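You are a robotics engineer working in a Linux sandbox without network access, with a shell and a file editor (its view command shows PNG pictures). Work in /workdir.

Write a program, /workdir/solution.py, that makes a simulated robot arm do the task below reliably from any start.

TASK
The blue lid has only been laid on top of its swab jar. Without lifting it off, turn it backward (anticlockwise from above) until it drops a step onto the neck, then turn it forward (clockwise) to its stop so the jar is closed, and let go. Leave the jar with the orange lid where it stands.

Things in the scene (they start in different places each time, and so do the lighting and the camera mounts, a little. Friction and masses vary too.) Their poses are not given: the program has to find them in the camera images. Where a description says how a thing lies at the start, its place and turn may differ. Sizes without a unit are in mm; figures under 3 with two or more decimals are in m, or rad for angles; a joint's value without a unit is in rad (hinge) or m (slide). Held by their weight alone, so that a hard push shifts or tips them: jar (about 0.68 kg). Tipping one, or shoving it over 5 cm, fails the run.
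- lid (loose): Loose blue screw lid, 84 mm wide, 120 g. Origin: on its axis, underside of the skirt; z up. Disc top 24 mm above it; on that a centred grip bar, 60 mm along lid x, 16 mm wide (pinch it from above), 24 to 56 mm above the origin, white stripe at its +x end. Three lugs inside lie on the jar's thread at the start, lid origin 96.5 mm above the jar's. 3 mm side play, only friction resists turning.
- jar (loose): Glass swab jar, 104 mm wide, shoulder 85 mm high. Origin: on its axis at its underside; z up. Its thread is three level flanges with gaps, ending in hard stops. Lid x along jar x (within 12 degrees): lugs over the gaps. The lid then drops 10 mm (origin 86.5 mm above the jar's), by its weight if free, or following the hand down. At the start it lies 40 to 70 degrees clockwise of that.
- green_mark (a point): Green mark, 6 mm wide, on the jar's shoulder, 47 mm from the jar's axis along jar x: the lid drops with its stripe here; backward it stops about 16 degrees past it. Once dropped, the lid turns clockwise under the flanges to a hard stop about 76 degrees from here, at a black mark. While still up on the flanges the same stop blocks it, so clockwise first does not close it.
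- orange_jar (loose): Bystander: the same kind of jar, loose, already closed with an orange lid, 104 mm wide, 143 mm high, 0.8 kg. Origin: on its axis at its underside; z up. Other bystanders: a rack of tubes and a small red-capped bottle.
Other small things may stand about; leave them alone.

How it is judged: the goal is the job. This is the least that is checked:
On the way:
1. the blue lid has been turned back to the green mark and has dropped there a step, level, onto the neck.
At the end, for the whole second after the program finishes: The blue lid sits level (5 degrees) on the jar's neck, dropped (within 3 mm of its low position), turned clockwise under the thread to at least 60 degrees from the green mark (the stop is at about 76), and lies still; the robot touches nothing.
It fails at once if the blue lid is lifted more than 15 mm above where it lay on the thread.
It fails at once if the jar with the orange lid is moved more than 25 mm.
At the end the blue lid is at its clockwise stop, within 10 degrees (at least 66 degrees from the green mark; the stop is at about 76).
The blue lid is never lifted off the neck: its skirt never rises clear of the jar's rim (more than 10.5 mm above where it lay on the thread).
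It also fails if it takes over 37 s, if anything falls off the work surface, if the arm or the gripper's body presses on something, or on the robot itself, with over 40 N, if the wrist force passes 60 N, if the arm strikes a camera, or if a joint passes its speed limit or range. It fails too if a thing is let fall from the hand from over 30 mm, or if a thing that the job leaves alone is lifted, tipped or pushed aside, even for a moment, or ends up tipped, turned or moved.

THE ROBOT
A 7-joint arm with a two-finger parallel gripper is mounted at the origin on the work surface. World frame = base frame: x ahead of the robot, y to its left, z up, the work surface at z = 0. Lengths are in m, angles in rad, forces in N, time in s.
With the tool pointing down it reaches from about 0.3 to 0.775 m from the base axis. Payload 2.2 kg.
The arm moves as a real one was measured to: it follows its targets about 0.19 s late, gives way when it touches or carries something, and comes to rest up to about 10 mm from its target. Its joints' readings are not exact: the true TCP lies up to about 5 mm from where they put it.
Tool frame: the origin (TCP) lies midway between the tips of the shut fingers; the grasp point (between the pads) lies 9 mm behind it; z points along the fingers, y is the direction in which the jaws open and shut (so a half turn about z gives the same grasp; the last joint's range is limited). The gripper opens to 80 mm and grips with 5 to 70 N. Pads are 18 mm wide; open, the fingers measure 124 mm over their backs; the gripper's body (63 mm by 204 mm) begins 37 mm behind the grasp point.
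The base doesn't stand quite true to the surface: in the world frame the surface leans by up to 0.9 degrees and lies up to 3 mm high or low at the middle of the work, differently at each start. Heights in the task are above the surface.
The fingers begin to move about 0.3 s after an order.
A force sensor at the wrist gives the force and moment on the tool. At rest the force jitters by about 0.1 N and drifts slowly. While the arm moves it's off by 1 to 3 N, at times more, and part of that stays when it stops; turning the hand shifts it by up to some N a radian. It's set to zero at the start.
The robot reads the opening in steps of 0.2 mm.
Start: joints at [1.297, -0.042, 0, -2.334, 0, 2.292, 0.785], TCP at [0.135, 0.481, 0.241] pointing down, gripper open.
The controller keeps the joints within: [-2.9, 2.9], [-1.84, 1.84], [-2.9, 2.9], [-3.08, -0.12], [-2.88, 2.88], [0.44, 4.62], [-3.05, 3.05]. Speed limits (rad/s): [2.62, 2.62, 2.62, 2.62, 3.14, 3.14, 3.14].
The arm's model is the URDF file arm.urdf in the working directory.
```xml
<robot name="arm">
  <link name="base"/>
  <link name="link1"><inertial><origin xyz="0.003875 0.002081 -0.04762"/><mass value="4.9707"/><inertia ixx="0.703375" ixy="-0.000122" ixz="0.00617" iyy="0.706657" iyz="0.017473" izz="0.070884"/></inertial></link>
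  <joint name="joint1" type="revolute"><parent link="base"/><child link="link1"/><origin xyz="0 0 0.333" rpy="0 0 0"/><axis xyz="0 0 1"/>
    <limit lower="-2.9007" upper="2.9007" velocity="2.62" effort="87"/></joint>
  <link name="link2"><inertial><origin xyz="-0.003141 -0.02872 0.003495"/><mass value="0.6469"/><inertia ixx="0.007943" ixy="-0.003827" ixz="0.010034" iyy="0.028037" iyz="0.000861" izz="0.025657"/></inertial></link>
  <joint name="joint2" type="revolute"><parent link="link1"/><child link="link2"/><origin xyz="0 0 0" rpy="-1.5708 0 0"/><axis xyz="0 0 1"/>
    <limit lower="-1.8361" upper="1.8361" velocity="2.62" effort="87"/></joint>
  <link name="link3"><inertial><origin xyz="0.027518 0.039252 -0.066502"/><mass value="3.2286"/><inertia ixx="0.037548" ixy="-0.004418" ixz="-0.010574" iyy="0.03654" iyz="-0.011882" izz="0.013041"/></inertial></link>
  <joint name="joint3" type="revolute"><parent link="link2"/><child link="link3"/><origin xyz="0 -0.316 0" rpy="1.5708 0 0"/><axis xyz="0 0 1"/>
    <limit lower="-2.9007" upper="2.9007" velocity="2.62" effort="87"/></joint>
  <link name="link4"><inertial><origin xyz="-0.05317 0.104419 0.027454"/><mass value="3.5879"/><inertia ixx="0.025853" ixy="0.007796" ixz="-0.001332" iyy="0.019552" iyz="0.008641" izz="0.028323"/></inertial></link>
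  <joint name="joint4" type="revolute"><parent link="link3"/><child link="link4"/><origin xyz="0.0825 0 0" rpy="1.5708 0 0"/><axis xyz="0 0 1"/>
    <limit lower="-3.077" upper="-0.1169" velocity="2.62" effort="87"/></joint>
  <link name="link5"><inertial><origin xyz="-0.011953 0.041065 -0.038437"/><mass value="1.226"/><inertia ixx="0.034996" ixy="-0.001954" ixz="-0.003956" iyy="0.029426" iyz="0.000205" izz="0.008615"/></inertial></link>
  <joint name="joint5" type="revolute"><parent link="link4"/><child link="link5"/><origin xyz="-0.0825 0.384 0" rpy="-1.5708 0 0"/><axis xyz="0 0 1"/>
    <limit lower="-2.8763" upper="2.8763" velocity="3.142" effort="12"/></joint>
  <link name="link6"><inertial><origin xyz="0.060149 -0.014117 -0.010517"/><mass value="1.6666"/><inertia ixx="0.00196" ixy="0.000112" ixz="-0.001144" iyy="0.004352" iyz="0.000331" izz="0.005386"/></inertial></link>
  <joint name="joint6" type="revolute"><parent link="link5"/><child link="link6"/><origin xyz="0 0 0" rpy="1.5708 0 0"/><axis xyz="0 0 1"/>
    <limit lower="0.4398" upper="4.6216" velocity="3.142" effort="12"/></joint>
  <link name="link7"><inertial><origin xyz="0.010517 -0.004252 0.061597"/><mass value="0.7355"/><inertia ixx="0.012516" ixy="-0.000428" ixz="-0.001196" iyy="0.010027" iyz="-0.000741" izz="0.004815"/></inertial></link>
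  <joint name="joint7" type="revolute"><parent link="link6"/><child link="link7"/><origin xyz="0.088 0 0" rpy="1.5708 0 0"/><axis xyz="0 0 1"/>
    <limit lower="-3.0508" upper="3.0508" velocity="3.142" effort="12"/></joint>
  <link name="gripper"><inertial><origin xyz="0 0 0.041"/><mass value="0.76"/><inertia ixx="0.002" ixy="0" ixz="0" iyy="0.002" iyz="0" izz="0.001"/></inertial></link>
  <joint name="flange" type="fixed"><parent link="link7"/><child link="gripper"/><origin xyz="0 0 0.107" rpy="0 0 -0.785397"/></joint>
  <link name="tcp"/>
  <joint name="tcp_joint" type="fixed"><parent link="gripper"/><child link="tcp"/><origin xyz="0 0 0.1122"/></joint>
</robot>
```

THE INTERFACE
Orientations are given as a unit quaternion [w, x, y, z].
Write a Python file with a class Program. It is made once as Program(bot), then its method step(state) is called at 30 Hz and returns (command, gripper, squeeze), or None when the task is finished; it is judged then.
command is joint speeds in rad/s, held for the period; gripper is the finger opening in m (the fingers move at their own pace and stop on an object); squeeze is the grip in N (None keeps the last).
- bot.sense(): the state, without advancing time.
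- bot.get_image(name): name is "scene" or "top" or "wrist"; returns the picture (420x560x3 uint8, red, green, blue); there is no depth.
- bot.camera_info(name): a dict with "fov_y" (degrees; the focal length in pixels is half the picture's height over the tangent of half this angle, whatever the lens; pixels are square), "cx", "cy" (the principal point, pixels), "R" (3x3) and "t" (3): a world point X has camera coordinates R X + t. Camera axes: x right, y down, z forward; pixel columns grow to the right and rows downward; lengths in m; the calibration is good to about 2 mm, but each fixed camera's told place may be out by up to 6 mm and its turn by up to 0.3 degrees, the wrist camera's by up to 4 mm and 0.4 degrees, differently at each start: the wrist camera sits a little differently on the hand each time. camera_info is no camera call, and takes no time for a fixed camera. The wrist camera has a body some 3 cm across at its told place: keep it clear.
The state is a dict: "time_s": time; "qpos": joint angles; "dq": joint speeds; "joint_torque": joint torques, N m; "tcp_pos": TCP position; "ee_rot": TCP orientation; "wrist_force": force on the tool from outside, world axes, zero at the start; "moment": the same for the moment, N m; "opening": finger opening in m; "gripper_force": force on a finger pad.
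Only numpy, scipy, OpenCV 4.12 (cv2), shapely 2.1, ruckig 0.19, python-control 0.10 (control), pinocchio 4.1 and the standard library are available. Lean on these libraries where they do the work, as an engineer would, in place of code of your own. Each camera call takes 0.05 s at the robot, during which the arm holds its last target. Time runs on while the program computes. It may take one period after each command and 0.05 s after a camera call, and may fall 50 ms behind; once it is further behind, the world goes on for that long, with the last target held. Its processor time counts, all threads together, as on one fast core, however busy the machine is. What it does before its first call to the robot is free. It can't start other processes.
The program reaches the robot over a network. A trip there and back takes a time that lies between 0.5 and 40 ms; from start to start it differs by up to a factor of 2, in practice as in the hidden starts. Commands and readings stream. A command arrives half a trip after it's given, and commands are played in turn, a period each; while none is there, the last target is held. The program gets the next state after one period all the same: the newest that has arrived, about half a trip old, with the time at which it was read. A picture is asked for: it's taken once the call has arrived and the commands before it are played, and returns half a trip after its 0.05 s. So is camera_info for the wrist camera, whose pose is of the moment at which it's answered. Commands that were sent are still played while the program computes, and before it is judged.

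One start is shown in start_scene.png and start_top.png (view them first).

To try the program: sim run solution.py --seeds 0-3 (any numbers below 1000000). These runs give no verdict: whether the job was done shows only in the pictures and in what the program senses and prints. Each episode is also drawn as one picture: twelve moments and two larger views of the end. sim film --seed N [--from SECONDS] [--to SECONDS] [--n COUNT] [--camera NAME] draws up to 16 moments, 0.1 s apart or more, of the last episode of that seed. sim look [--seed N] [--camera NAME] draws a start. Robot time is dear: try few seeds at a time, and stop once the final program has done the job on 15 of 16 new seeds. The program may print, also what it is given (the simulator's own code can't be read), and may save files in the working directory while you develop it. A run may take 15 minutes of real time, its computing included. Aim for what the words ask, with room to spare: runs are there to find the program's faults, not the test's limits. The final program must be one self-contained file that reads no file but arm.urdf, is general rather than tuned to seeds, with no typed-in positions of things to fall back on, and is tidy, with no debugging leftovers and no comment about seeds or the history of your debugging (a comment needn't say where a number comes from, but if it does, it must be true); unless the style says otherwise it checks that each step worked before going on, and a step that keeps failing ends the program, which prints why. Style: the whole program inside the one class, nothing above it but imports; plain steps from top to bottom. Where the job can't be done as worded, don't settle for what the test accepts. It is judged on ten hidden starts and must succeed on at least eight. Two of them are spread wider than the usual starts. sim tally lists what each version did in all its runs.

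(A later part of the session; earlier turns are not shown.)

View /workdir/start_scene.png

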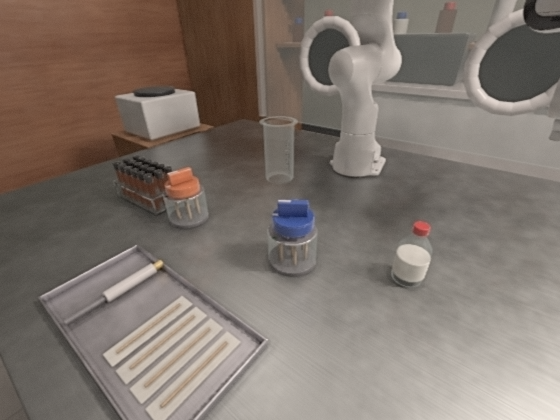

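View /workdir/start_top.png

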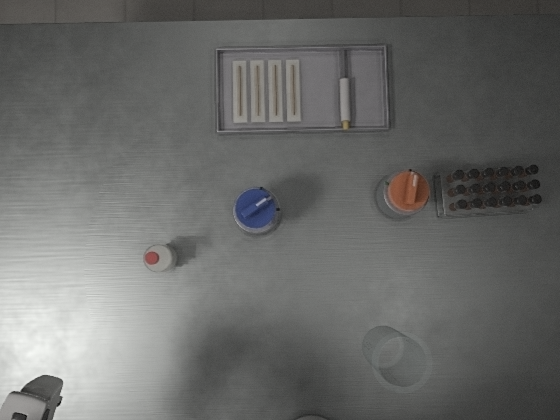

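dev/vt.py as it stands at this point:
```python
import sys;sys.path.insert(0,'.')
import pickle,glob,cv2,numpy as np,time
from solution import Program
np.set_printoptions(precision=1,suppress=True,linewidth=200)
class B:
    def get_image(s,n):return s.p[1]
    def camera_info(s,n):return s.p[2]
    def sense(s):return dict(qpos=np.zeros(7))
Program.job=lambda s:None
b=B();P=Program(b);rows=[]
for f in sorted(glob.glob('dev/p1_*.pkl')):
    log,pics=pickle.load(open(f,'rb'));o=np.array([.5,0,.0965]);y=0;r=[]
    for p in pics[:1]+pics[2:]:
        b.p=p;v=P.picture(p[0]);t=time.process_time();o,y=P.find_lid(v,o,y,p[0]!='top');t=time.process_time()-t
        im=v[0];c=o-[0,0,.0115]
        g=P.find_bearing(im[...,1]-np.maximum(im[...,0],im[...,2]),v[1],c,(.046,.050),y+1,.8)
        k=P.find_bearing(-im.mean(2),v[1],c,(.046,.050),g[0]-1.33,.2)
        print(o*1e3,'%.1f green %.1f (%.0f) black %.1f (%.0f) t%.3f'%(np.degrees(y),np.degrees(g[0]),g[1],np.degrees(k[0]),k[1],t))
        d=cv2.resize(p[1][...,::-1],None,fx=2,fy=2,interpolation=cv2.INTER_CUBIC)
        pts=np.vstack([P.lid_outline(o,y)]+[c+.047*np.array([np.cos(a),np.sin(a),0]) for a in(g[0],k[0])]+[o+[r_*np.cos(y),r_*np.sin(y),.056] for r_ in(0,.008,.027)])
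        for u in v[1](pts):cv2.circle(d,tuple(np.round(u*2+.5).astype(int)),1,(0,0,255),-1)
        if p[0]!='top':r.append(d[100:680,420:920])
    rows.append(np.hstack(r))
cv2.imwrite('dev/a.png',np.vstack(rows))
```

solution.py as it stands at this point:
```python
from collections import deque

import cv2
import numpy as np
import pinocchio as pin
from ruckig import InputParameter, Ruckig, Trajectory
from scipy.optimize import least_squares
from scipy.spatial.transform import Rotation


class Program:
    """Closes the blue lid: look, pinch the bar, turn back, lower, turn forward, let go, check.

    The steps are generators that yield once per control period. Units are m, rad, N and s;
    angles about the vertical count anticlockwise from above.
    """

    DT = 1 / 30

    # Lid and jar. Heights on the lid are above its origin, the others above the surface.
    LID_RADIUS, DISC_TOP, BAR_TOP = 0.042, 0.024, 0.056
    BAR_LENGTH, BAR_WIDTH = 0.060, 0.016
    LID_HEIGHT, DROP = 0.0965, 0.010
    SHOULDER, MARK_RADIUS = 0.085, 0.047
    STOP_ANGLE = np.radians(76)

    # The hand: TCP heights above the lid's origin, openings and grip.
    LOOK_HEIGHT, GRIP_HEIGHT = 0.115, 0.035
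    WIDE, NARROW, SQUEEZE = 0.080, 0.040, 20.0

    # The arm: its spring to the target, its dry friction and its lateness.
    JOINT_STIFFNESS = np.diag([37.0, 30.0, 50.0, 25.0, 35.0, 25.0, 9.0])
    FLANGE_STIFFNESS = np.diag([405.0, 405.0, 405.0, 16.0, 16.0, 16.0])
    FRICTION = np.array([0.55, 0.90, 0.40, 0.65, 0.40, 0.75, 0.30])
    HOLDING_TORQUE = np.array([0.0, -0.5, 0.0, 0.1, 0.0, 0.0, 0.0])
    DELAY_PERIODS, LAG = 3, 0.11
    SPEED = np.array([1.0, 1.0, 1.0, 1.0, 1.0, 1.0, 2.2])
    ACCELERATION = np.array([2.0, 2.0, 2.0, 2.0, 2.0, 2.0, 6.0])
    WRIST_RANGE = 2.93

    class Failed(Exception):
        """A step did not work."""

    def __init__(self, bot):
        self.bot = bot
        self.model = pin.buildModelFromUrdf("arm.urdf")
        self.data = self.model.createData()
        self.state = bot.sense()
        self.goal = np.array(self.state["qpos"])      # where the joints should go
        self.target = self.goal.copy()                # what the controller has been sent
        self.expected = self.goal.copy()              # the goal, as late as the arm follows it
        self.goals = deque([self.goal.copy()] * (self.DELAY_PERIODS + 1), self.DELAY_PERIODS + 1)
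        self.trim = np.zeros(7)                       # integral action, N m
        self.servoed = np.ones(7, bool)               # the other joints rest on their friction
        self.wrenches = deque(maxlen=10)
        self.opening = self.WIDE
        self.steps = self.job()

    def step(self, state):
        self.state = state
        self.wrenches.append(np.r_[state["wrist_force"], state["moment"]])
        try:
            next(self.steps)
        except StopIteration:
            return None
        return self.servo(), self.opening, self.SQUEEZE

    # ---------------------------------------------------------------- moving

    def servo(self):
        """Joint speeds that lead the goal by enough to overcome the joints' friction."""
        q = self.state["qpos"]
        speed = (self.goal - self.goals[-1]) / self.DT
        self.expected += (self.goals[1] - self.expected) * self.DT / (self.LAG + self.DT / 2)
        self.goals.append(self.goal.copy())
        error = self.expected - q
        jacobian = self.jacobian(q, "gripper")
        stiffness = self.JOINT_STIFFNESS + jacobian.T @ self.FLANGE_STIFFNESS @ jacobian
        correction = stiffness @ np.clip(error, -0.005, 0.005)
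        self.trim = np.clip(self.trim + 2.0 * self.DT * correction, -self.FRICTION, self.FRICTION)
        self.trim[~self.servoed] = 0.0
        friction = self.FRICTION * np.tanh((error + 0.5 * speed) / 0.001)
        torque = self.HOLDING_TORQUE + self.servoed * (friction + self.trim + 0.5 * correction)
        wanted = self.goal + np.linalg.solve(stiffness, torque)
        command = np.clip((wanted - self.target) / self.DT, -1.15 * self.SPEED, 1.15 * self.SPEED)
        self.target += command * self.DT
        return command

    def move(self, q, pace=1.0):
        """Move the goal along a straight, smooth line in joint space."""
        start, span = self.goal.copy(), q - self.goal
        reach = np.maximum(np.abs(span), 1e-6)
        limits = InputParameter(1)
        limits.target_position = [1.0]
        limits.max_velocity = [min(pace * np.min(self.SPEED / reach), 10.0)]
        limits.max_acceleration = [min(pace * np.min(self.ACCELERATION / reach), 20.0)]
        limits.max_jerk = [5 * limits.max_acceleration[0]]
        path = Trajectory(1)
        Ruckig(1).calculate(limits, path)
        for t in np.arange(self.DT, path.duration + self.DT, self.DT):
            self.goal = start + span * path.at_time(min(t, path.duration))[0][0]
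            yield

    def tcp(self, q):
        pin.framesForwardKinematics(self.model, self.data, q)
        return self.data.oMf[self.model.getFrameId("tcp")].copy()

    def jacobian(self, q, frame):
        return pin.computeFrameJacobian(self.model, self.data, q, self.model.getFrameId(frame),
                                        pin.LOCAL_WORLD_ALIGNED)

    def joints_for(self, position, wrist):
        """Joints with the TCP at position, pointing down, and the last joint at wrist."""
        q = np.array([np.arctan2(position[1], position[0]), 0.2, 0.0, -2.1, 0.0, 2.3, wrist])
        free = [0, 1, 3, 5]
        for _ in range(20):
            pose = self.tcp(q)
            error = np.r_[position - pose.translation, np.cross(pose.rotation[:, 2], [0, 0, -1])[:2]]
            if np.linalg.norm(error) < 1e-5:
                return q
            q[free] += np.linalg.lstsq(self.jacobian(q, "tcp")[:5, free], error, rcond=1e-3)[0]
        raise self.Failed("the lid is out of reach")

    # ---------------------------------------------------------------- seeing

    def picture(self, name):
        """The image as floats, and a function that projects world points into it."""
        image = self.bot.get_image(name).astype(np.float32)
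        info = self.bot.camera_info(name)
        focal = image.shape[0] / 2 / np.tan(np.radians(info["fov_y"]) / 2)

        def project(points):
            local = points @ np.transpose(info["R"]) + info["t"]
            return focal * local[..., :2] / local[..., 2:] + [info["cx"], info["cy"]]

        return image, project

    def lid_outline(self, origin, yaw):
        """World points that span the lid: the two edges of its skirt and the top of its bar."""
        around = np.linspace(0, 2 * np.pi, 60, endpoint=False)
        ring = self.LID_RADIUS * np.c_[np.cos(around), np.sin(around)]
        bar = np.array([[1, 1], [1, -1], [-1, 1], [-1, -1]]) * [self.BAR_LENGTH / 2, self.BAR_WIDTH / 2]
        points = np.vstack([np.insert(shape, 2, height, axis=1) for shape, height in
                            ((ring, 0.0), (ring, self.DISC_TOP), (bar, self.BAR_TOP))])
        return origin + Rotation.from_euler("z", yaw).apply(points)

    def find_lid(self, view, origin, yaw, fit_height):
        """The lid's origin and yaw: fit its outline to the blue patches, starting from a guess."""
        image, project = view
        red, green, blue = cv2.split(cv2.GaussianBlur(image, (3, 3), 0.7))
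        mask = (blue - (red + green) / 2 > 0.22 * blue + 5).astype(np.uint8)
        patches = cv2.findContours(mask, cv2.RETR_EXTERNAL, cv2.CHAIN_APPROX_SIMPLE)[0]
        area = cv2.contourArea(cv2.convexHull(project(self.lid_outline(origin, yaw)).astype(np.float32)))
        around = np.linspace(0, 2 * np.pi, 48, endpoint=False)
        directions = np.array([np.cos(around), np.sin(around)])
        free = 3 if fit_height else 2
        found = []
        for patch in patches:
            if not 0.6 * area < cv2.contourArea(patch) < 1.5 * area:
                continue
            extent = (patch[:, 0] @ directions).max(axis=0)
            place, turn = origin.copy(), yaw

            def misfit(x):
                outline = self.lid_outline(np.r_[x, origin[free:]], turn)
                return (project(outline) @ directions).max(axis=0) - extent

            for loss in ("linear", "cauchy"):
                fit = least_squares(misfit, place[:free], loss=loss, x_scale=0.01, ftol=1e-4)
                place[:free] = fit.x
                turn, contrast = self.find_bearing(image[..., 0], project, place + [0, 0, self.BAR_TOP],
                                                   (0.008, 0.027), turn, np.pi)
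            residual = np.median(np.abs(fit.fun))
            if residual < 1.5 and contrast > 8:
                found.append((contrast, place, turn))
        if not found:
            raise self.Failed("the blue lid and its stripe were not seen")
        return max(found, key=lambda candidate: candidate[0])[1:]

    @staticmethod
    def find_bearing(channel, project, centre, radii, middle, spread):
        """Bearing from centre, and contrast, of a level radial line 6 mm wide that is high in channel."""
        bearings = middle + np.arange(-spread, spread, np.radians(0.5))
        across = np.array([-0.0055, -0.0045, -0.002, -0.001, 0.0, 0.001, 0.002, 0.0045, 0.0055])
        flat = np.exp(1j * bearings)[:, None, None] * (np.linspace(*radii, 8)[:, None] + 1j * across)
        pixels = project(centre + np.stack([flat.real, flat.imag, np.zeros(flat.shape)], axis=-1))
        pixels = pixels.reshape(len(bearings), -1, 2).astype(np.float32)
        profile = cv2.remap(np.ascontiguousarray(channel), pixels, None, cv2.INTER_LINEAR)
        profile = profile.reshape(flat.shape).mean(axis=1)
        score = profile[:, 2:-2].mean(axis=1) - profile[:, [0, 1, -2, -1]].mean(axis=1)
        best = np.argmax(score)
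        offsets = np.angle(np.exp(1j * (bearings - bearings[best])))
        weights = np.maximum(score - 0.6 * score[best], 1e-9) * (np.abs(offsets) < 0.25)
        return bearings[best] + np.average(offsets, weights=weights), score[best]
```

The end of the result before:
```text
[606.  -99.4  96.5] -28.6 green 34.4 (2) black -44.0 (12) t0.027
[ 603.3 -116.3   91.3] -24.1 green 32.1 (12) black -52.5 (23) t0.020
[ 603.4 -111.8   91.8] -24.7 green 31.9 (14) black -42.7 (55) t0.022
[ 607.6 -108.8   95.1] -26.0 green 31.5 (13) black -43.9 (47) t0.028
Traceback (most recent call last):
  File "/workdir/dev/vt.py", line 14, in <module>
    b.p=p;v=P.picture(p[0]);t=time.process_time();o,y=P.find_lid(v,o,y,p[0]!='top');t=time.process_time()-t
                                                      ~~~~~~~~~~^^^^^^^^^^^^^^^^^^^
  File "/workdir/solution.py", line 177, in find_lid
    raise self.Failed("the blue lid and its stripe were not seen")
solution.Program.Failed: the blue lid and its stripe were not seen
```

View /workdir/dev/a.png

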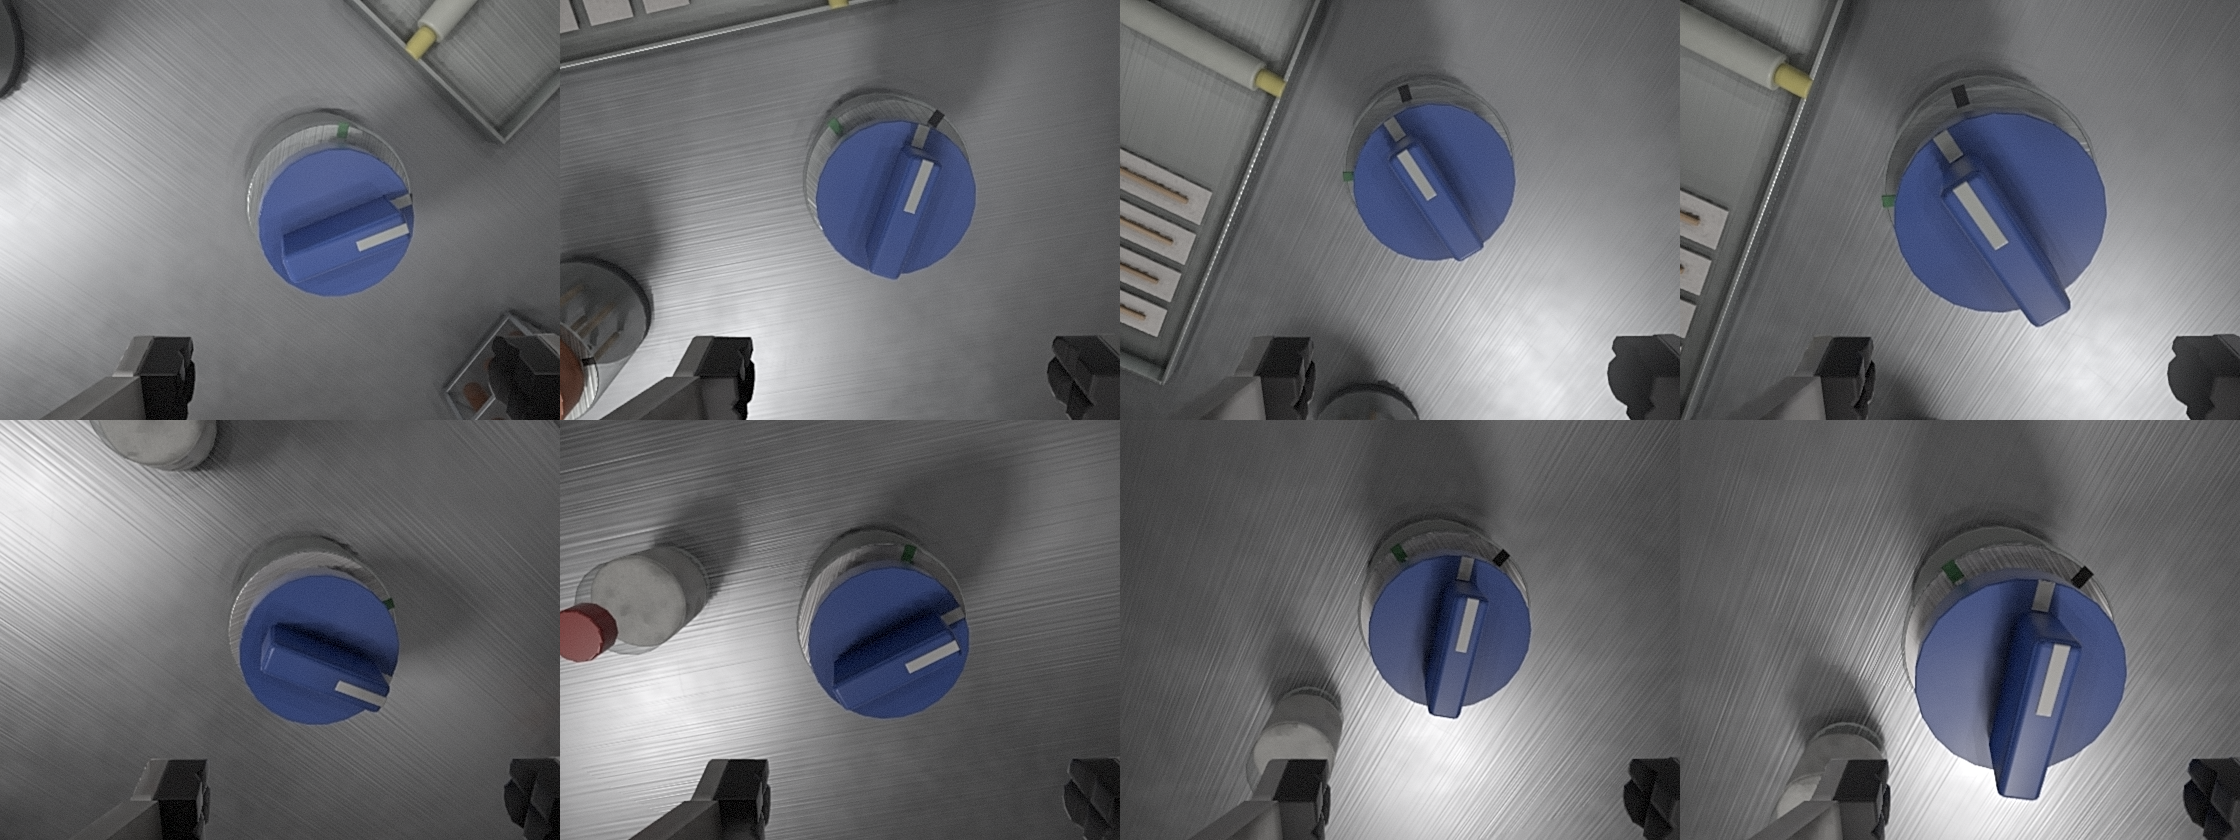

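```bash
cd /workdir; sed -i 's/^            if residual < 1.5 and contrast > 8:/            print("   ",residual,contrast,fit.fun[::2])\n            if residual < 5 and contrast > 8:/' solution.py; OMP_NUM_THREADS=1 python3 dev/vt.py
```

View /workdir/dev/a.png

```text
    0.9297209314756287 81.27696 [1.6 0.9 1.  0.9 0.9 0.8 0.5 0.6 0.7 0.5 0.7 0.9 1.5 0.7 0.8 1.3 0.9 1.3 1.7 1.8 2.4 2.  1.7 1.3]
[606.  -99.4  96.5] -28.6 green 34.4 (2) black -44.0 (12) t0.027
    1.1486736701401554 78.94197 [-0.1  1.9 -0.1 -0.1  0.   0.   0.6  1.2  2.2 -0.3 -1.1 -1.7 -2.  -0.8  0.8  1.8  2.4  2.5  1.5 -0.1 -2.5 -3.8 -2.8 -0.3]
[ 603.3 -116.3   91.3] -24.1 green 32.1 (12) black -52.5 (23) t0.024
    0.9774857544528857 76.17433 [ 0.8  0.2  0.   0.1  0.9  5.4  3.7  0.8  0.5 -1.5 -2.3 -3.  -3.6 -2.5 -0.6  0.9  1.   1.1  0.9  0.7 -1.4 -0.6 -0.7  0.1]
[ 603.4 -111.8   91.8] -24.7 green 31.9 (14) black -42.7 (55) t0.024
    0.5916688891544766 77.11017 [-0.4 -0.3  1.2  4.2  3.7  4.3  4.   0.1 -0.1  0.1 -0.  -0.1  0.5 -0.6 -0.6  1.9  2.9  2.2  1.9  1.  -1.1 -0.2 -0.6 -0.7]
[ 607.6 -108.8   95.1] -26.0 green 31.5 (13) black -43.9 (47) t0.024
    1.5000146401781862 78.81116 [-6.2 -5.6  1.9  0.2 -1.1  0.8  1.6  0.7 -1.2 -0.2 -0.3  0.1  0.1 -0.1  1.   4.1  5.7  3.8  3.1 -0.1 -4.7 -4.9 -6.1 -6.4]
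[ 608.  -107.    92.1] -27.9 green 31.2 (16) black -45.2 (44) t0.024
    0.8576307089155222 79.3692 [1.2 0.8 1.1 1.2 1.  0.8 1.2 0.2 0.2 0.4 0.6 0.8 1.5 0.9 0.8 1.4 1.1 1.  0.3 0.4 0.3 0.5 1.4 1.4]
[517.  255.6  96.5] -76.8 green -27.9 (1) black -106.6 (49) t0.017
    1.5339118162733882 74.647285 [-4.2 -0.4 -0.1  2.5  4.3  5.4  1.1  0.1  0.2 -0.1 -0.4 -0.7 -0.6 -1.4  0.8  2.4  2.7  2.3  2.1 -0.2 -2.9 -6.  -6.3 -5.1]
[507.  242.2  95.1] -69.8 green -7.4 (1) black -94.4 (25) t0.019
    0.9332735384957965 86.23645 [-0.   0.2  0.2  0.7  0.1  0.1  0.6  2.7  3.4  0.7 -0.9 -1.4 -1.6 -1.7  0.2  2.4  3.7  3.4  3.1  1.3 -0.2 -1.2 -0.4 -0.4]
[505.2 246.6  98.4] -72.7 green -26.8 (14) black -108.7 (25) t0.023
    1.018174249678097 81.91765 [ 0.3 -0.5 -0.2  0.   2.1  1.4  0.7 -1.   0.3 -2.1 -3.5 -4.3 -4.  -3.6 -0.8  1.7  2.   3.5  4.5  3.2  0.6 -0.8 -0.4 -0.6]
[504.6 251.9  94.4] -72.2 green -26.0 (13) black -103.5 (57) t0.021
    1.128782573427145 86.11142 [ 0.4 -0.4 -0.4  2.1  1.5  0.8  0.1 -2.3 -0.8  0.8 -0.  -5.8 -5.6 -3.8  1.1  1.2 -0.5  4.2  7.6  5.9  1.6 -0.8 -0.5 -0.4]
[504.1 252.1  97.3] -72.6 green -25.7 (16) black -103.0 (70) t0.022
```

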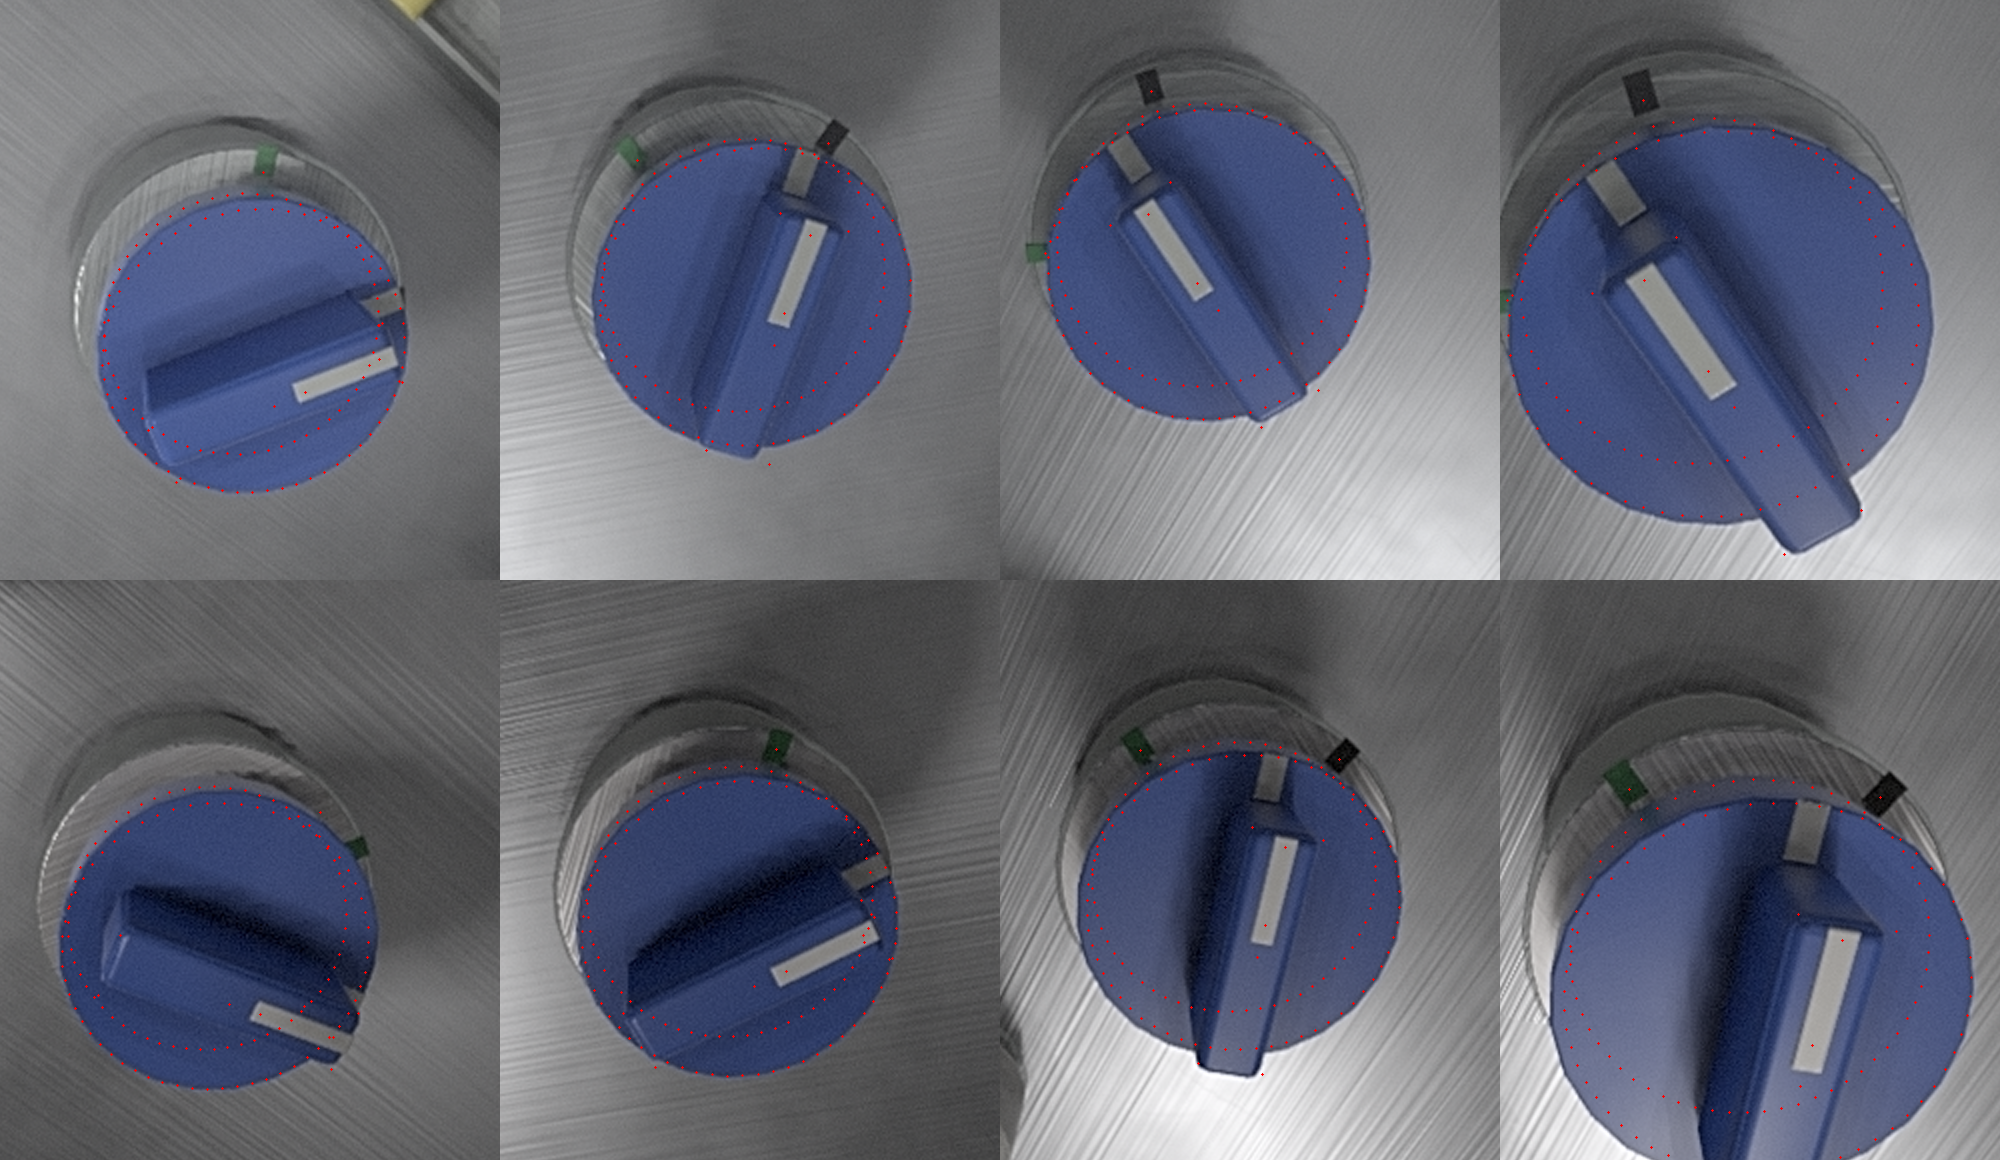

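```bash
cd /workdir; cat > dev/e.py <<'E'
import pickle,glob,cv2,numpy as np
rows=[]
for f in sorted(glob.glob('dev/p1_*.pkl')):
    log,pics=pickle.load(open(f,'rb'));r=[]
    for p in pics[2:]:
        R,G,B=cv2.split(cv2.GaussianBlur(p[1].astype(np.float32),(3,3),.7))
        x=(B-(R+G)/2)/(B+10)
        r.append(cv2.resize(cv2.applyColorMap(np.clip(x*400,0,255).astype(np.uint8),cv2.COLORMAP_JET),None,fx=2,fy=2)[100:780,420:920])
    rows.append(np.hstack(r))
cv2.imwrite('dev/a.png',np.vstack(rows))
E
python3 dev/e.py
```

View /workdir/dev/a.png

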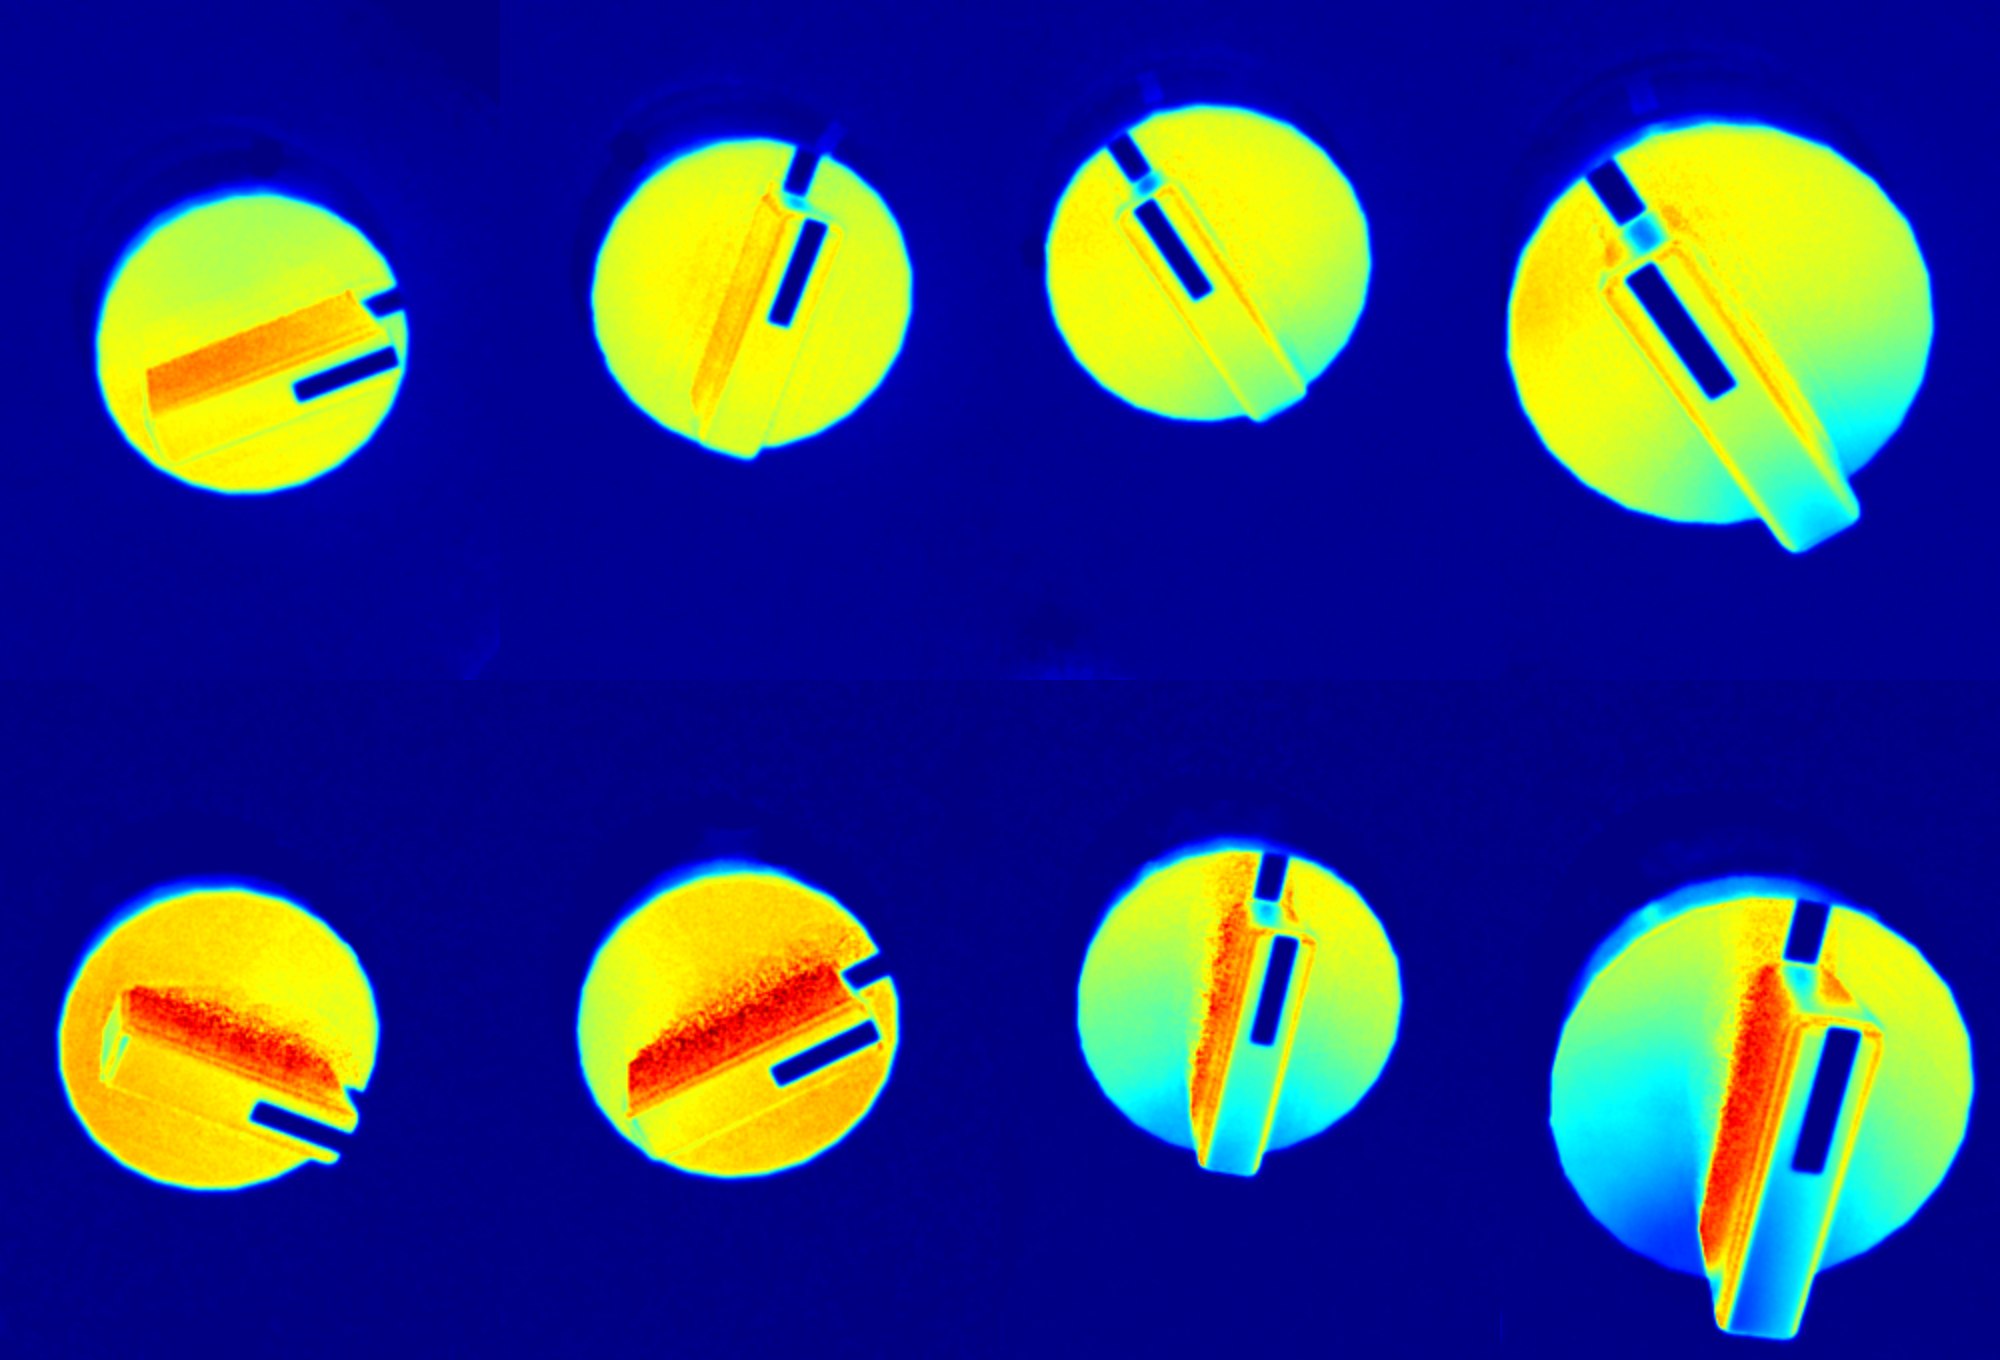

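```bash
cd /workdir; python3 - <<'E'
s=open('solution.py').read()
s=s[:s.index('    # ---------------------------------------------------------------- seeing')]
s+='''    # ---------------------------------------------------------------- seeing

    def picture(self, name):
        """The image as floats, and the camera's 3 x 4 projection matrix."""
        image = self.bot.get_image(name).astype(np.float32)
        info = self.bot.camera_info(name)
        focal = image.shape[0] / 2 / np.tan(np.radians(info["fov_y"]) / 2)
        lens = np.array([[focal, 0, info["cx"]], [0, focal, info["cy"]], [0, 0, 1]])
        return image, lens @ np.c_[info["R"], info["t"]]

    @staticmethod
    def sample(channel, camera, centre, offsets):
        """The channel's values at level offsets (complex, x + iy) from a world point."""
        points = centre + np.stack([offsets.real, offsets.imag, np.zeros(offsets.shape)], axis=-1)
        rays = points.reshape(len(offsets), -1, 3) @ camera[:, :3].T + camera[:, 3]
        pixels = (rays[..., :2] / rays[..., 2:]).astype(np.float32)
        return cv2.remap(np.ascontiguousarray(channel), pixels, None, cv2.INTER_LINEAR).reshape(offsets.shape)

    def find_lid(self, image, camera, height, fit_height):
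        """The lid's origin and the bearing of its stripe, given about how high the origin lies."""
        red, green, blue = cv2.split(cv2.GaussianBlur(image, (3, 3), 0.7))
        blueness = blue - (red + green) / 2
        mask = (blueness > 0.2 * blue + 5).astype(np.uint8)
        eye = -np.linalg.solve(camera[:, :3], camera[:, 3])
        found = []
        for patch in cv2.findContours(mask, cv2.RETR_EXTERNAL, cv2.CHAIN_APPROX_SIMPLE)[0]:
            if len(patch) < 12:
                continue
            rays = np.linalg.solve(camera[:, :3], np.insert(cv2.convexHull(patch)[:, 0], 2, 1, axis=1).T).T
            outline = eye + rays * (height + self.DISC_TOP - eye[2]) / rays[:, 2:]
            shape = Polygon(outline[:, :2]) if len(outline) > 2 else Polygon()
            if not 0.5 < shape.area / (np.pi * self.LID_RADIUS ** 2) < 1.7:
                continue
            centre = np.array([shape.centroid.x, shape.centroid.y, height + self.DISC_TOP])
            for window in (0.014, 0.007, 0.004):
                centre, radius, on_circle = self.fit_rim(blueness, camera, centre, window)
                if fit_height:
                    centre = eye + (centre - eye) * self.LID_RADIUS / radius
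            origin = centre - [0, 0, self.DISC_TOP]
            stripe, contrast = self.find_line(red, camera, origin + [0, 0, self.BAR_TOP], 0.008, 0.027, 0.0, np.pi)
            if on_circle > 0.5 and abs(radius - self.LID_RADIUS) < 0.004 and contrast > 8:
                found.append((contrast, origin, stripe))
        if not found:
            raise self.Failed("the blue lid and its stripe were not seen")
        return max(found, key=lambda candidate: candidate[0])[1:]

    def fit_rim(self, blueness, camera, centre, window):
        """Centre and radius of the circle where the blue ends, and the share of the edge that lies on it."""
        spokes = np.exp(2j * np.pi * np.arange(96) / 96)
        radii = self.LID_RADIUS + np.arange(-window, window, 0.0002)
        profiles = self.sample(blueness, camera, centre, spokes[:, None] * radii)
        edge = spokes * radii[np.argmin(gaussian_filter1d(profiles, 2.5, order=1), axis=1)] * 1000
        fit = least_squares(lambda c: np.abs(edge - c[0] - 1j * c[1]) - c[2], [0, 0, 1000 * self.LID_RADIUS],
                            loss="cauchy", f_scale=window * 75, ftol=1e-4)
        x, y, radius = fit.x / 1000
        return centre + [x, y, 0], radius, np.mean(np.abs(fit.fun) < 1.2)

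    def find_line(self, channel, camera, centre, inner, outer, middle, spread):
        """Bearing and contrast of a level radial line, 6 mm wide, that is high in the channel."""
        bearings = middle + np.arange(-spread, spread, np.radians(0.5))
        across = np.array([-0.0055, -0.0045, -0.002, -0.001, 0.0, 0.001, 0.002, 0.0045, 0.0055])
        offsets = np.exp(1j * bearings)[:, None, None] * (np.linspace(inner, outer, 8)[:, None] + 1j * across)
        profile = self.sample(channel, camera, centre, offsets).mean(axis=1)
        score = profile[:, 2:-2].mean(axis=1) - profile[:, [0, 1, -2, -1]].mean(axis=1)
        best = np.argmax(score)
        apart = self.wrap(bearings - bearings[best])
        weights = np.maximum(score - 0.6 * score[best], 1e-9) * (np.abs(apart) < 0.25)
        return bearings[best] + np.average(apart, weights=weights), score[best]

    @staticmethod
    def wrap(angle):
        return (angle + np.pi) % (2 * np.pi) - np.pi
'''
s=s.replace("from scipy.optimize import least_squares\nfrom scipy.spatial.transform import Rotation\n","from scipy.ndimage import gaussian_filter1d\nfrom scipy.optimize import least_squares\nfrom shapely import Polygon\n")
open('solution.py','w').write(s)
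s=open('dev/vt.py').read()
s=s.replace("P.find_lid(v,o,y,p[0]!='top')","P.find_lid(*v,.0965,p[0]!='top')").replace('find_bearing','find_line').replace('(.046,.050)','.046,.050').replace("P.lid_outline(o,y)","o+[[.042*np.cos(a),.042*np.sin(a),.024] for a in np.arange(0,6.28,.1)]").replace("for u in v[1](pts)","h=pts@v[1][:,:3].T+v[1][:,3]\n        for u in h[:,:2]/h[:,2:]")
open('dev/vt.py','w').write(s)
E
OMP_NUM_THREADS=1 python3 dev/vt.py
```

View /workdir/dev/a.png

```text
[602.5 -97.3  96.5] -29.2 green 30.1 (2) black -39.4 (24) t0.021
[ 605.4 -112.2   98.3] -27.3 green 30.9 (18) black -54.0 (24) t0.013
[ 605.8 -110.4   97.5] -26.9 green 31.4 (18) black -44.2 (54) t0.012
[ 607.8 -109.2   96.8] -25.9 green 31.5 (14) black -43.8 (47) t0.012
[ 608.1 -108.7   97.4] -25.8 green 31.0 (16) black -43.7 (46) t0.013
[515.7 254.5  96.5] -72.2 green -26.3 (1) black -105.4 (45) t0.011
[510.4 245.3 102.7] -73.2 green -27.6 (9) black -113.9 (27) t0.011
[507.5 247.3 102.4] -74.5 green -27.9 (13) black -110.1 (25) t0.011
[507.5 250.8 102.2] -74.0 green -27.3 (13) black -104.6 (58) t0.012
[507.3 251.3 103.1] -74.1 green -27.4 (16) black -104.3 (68) t0.013
```

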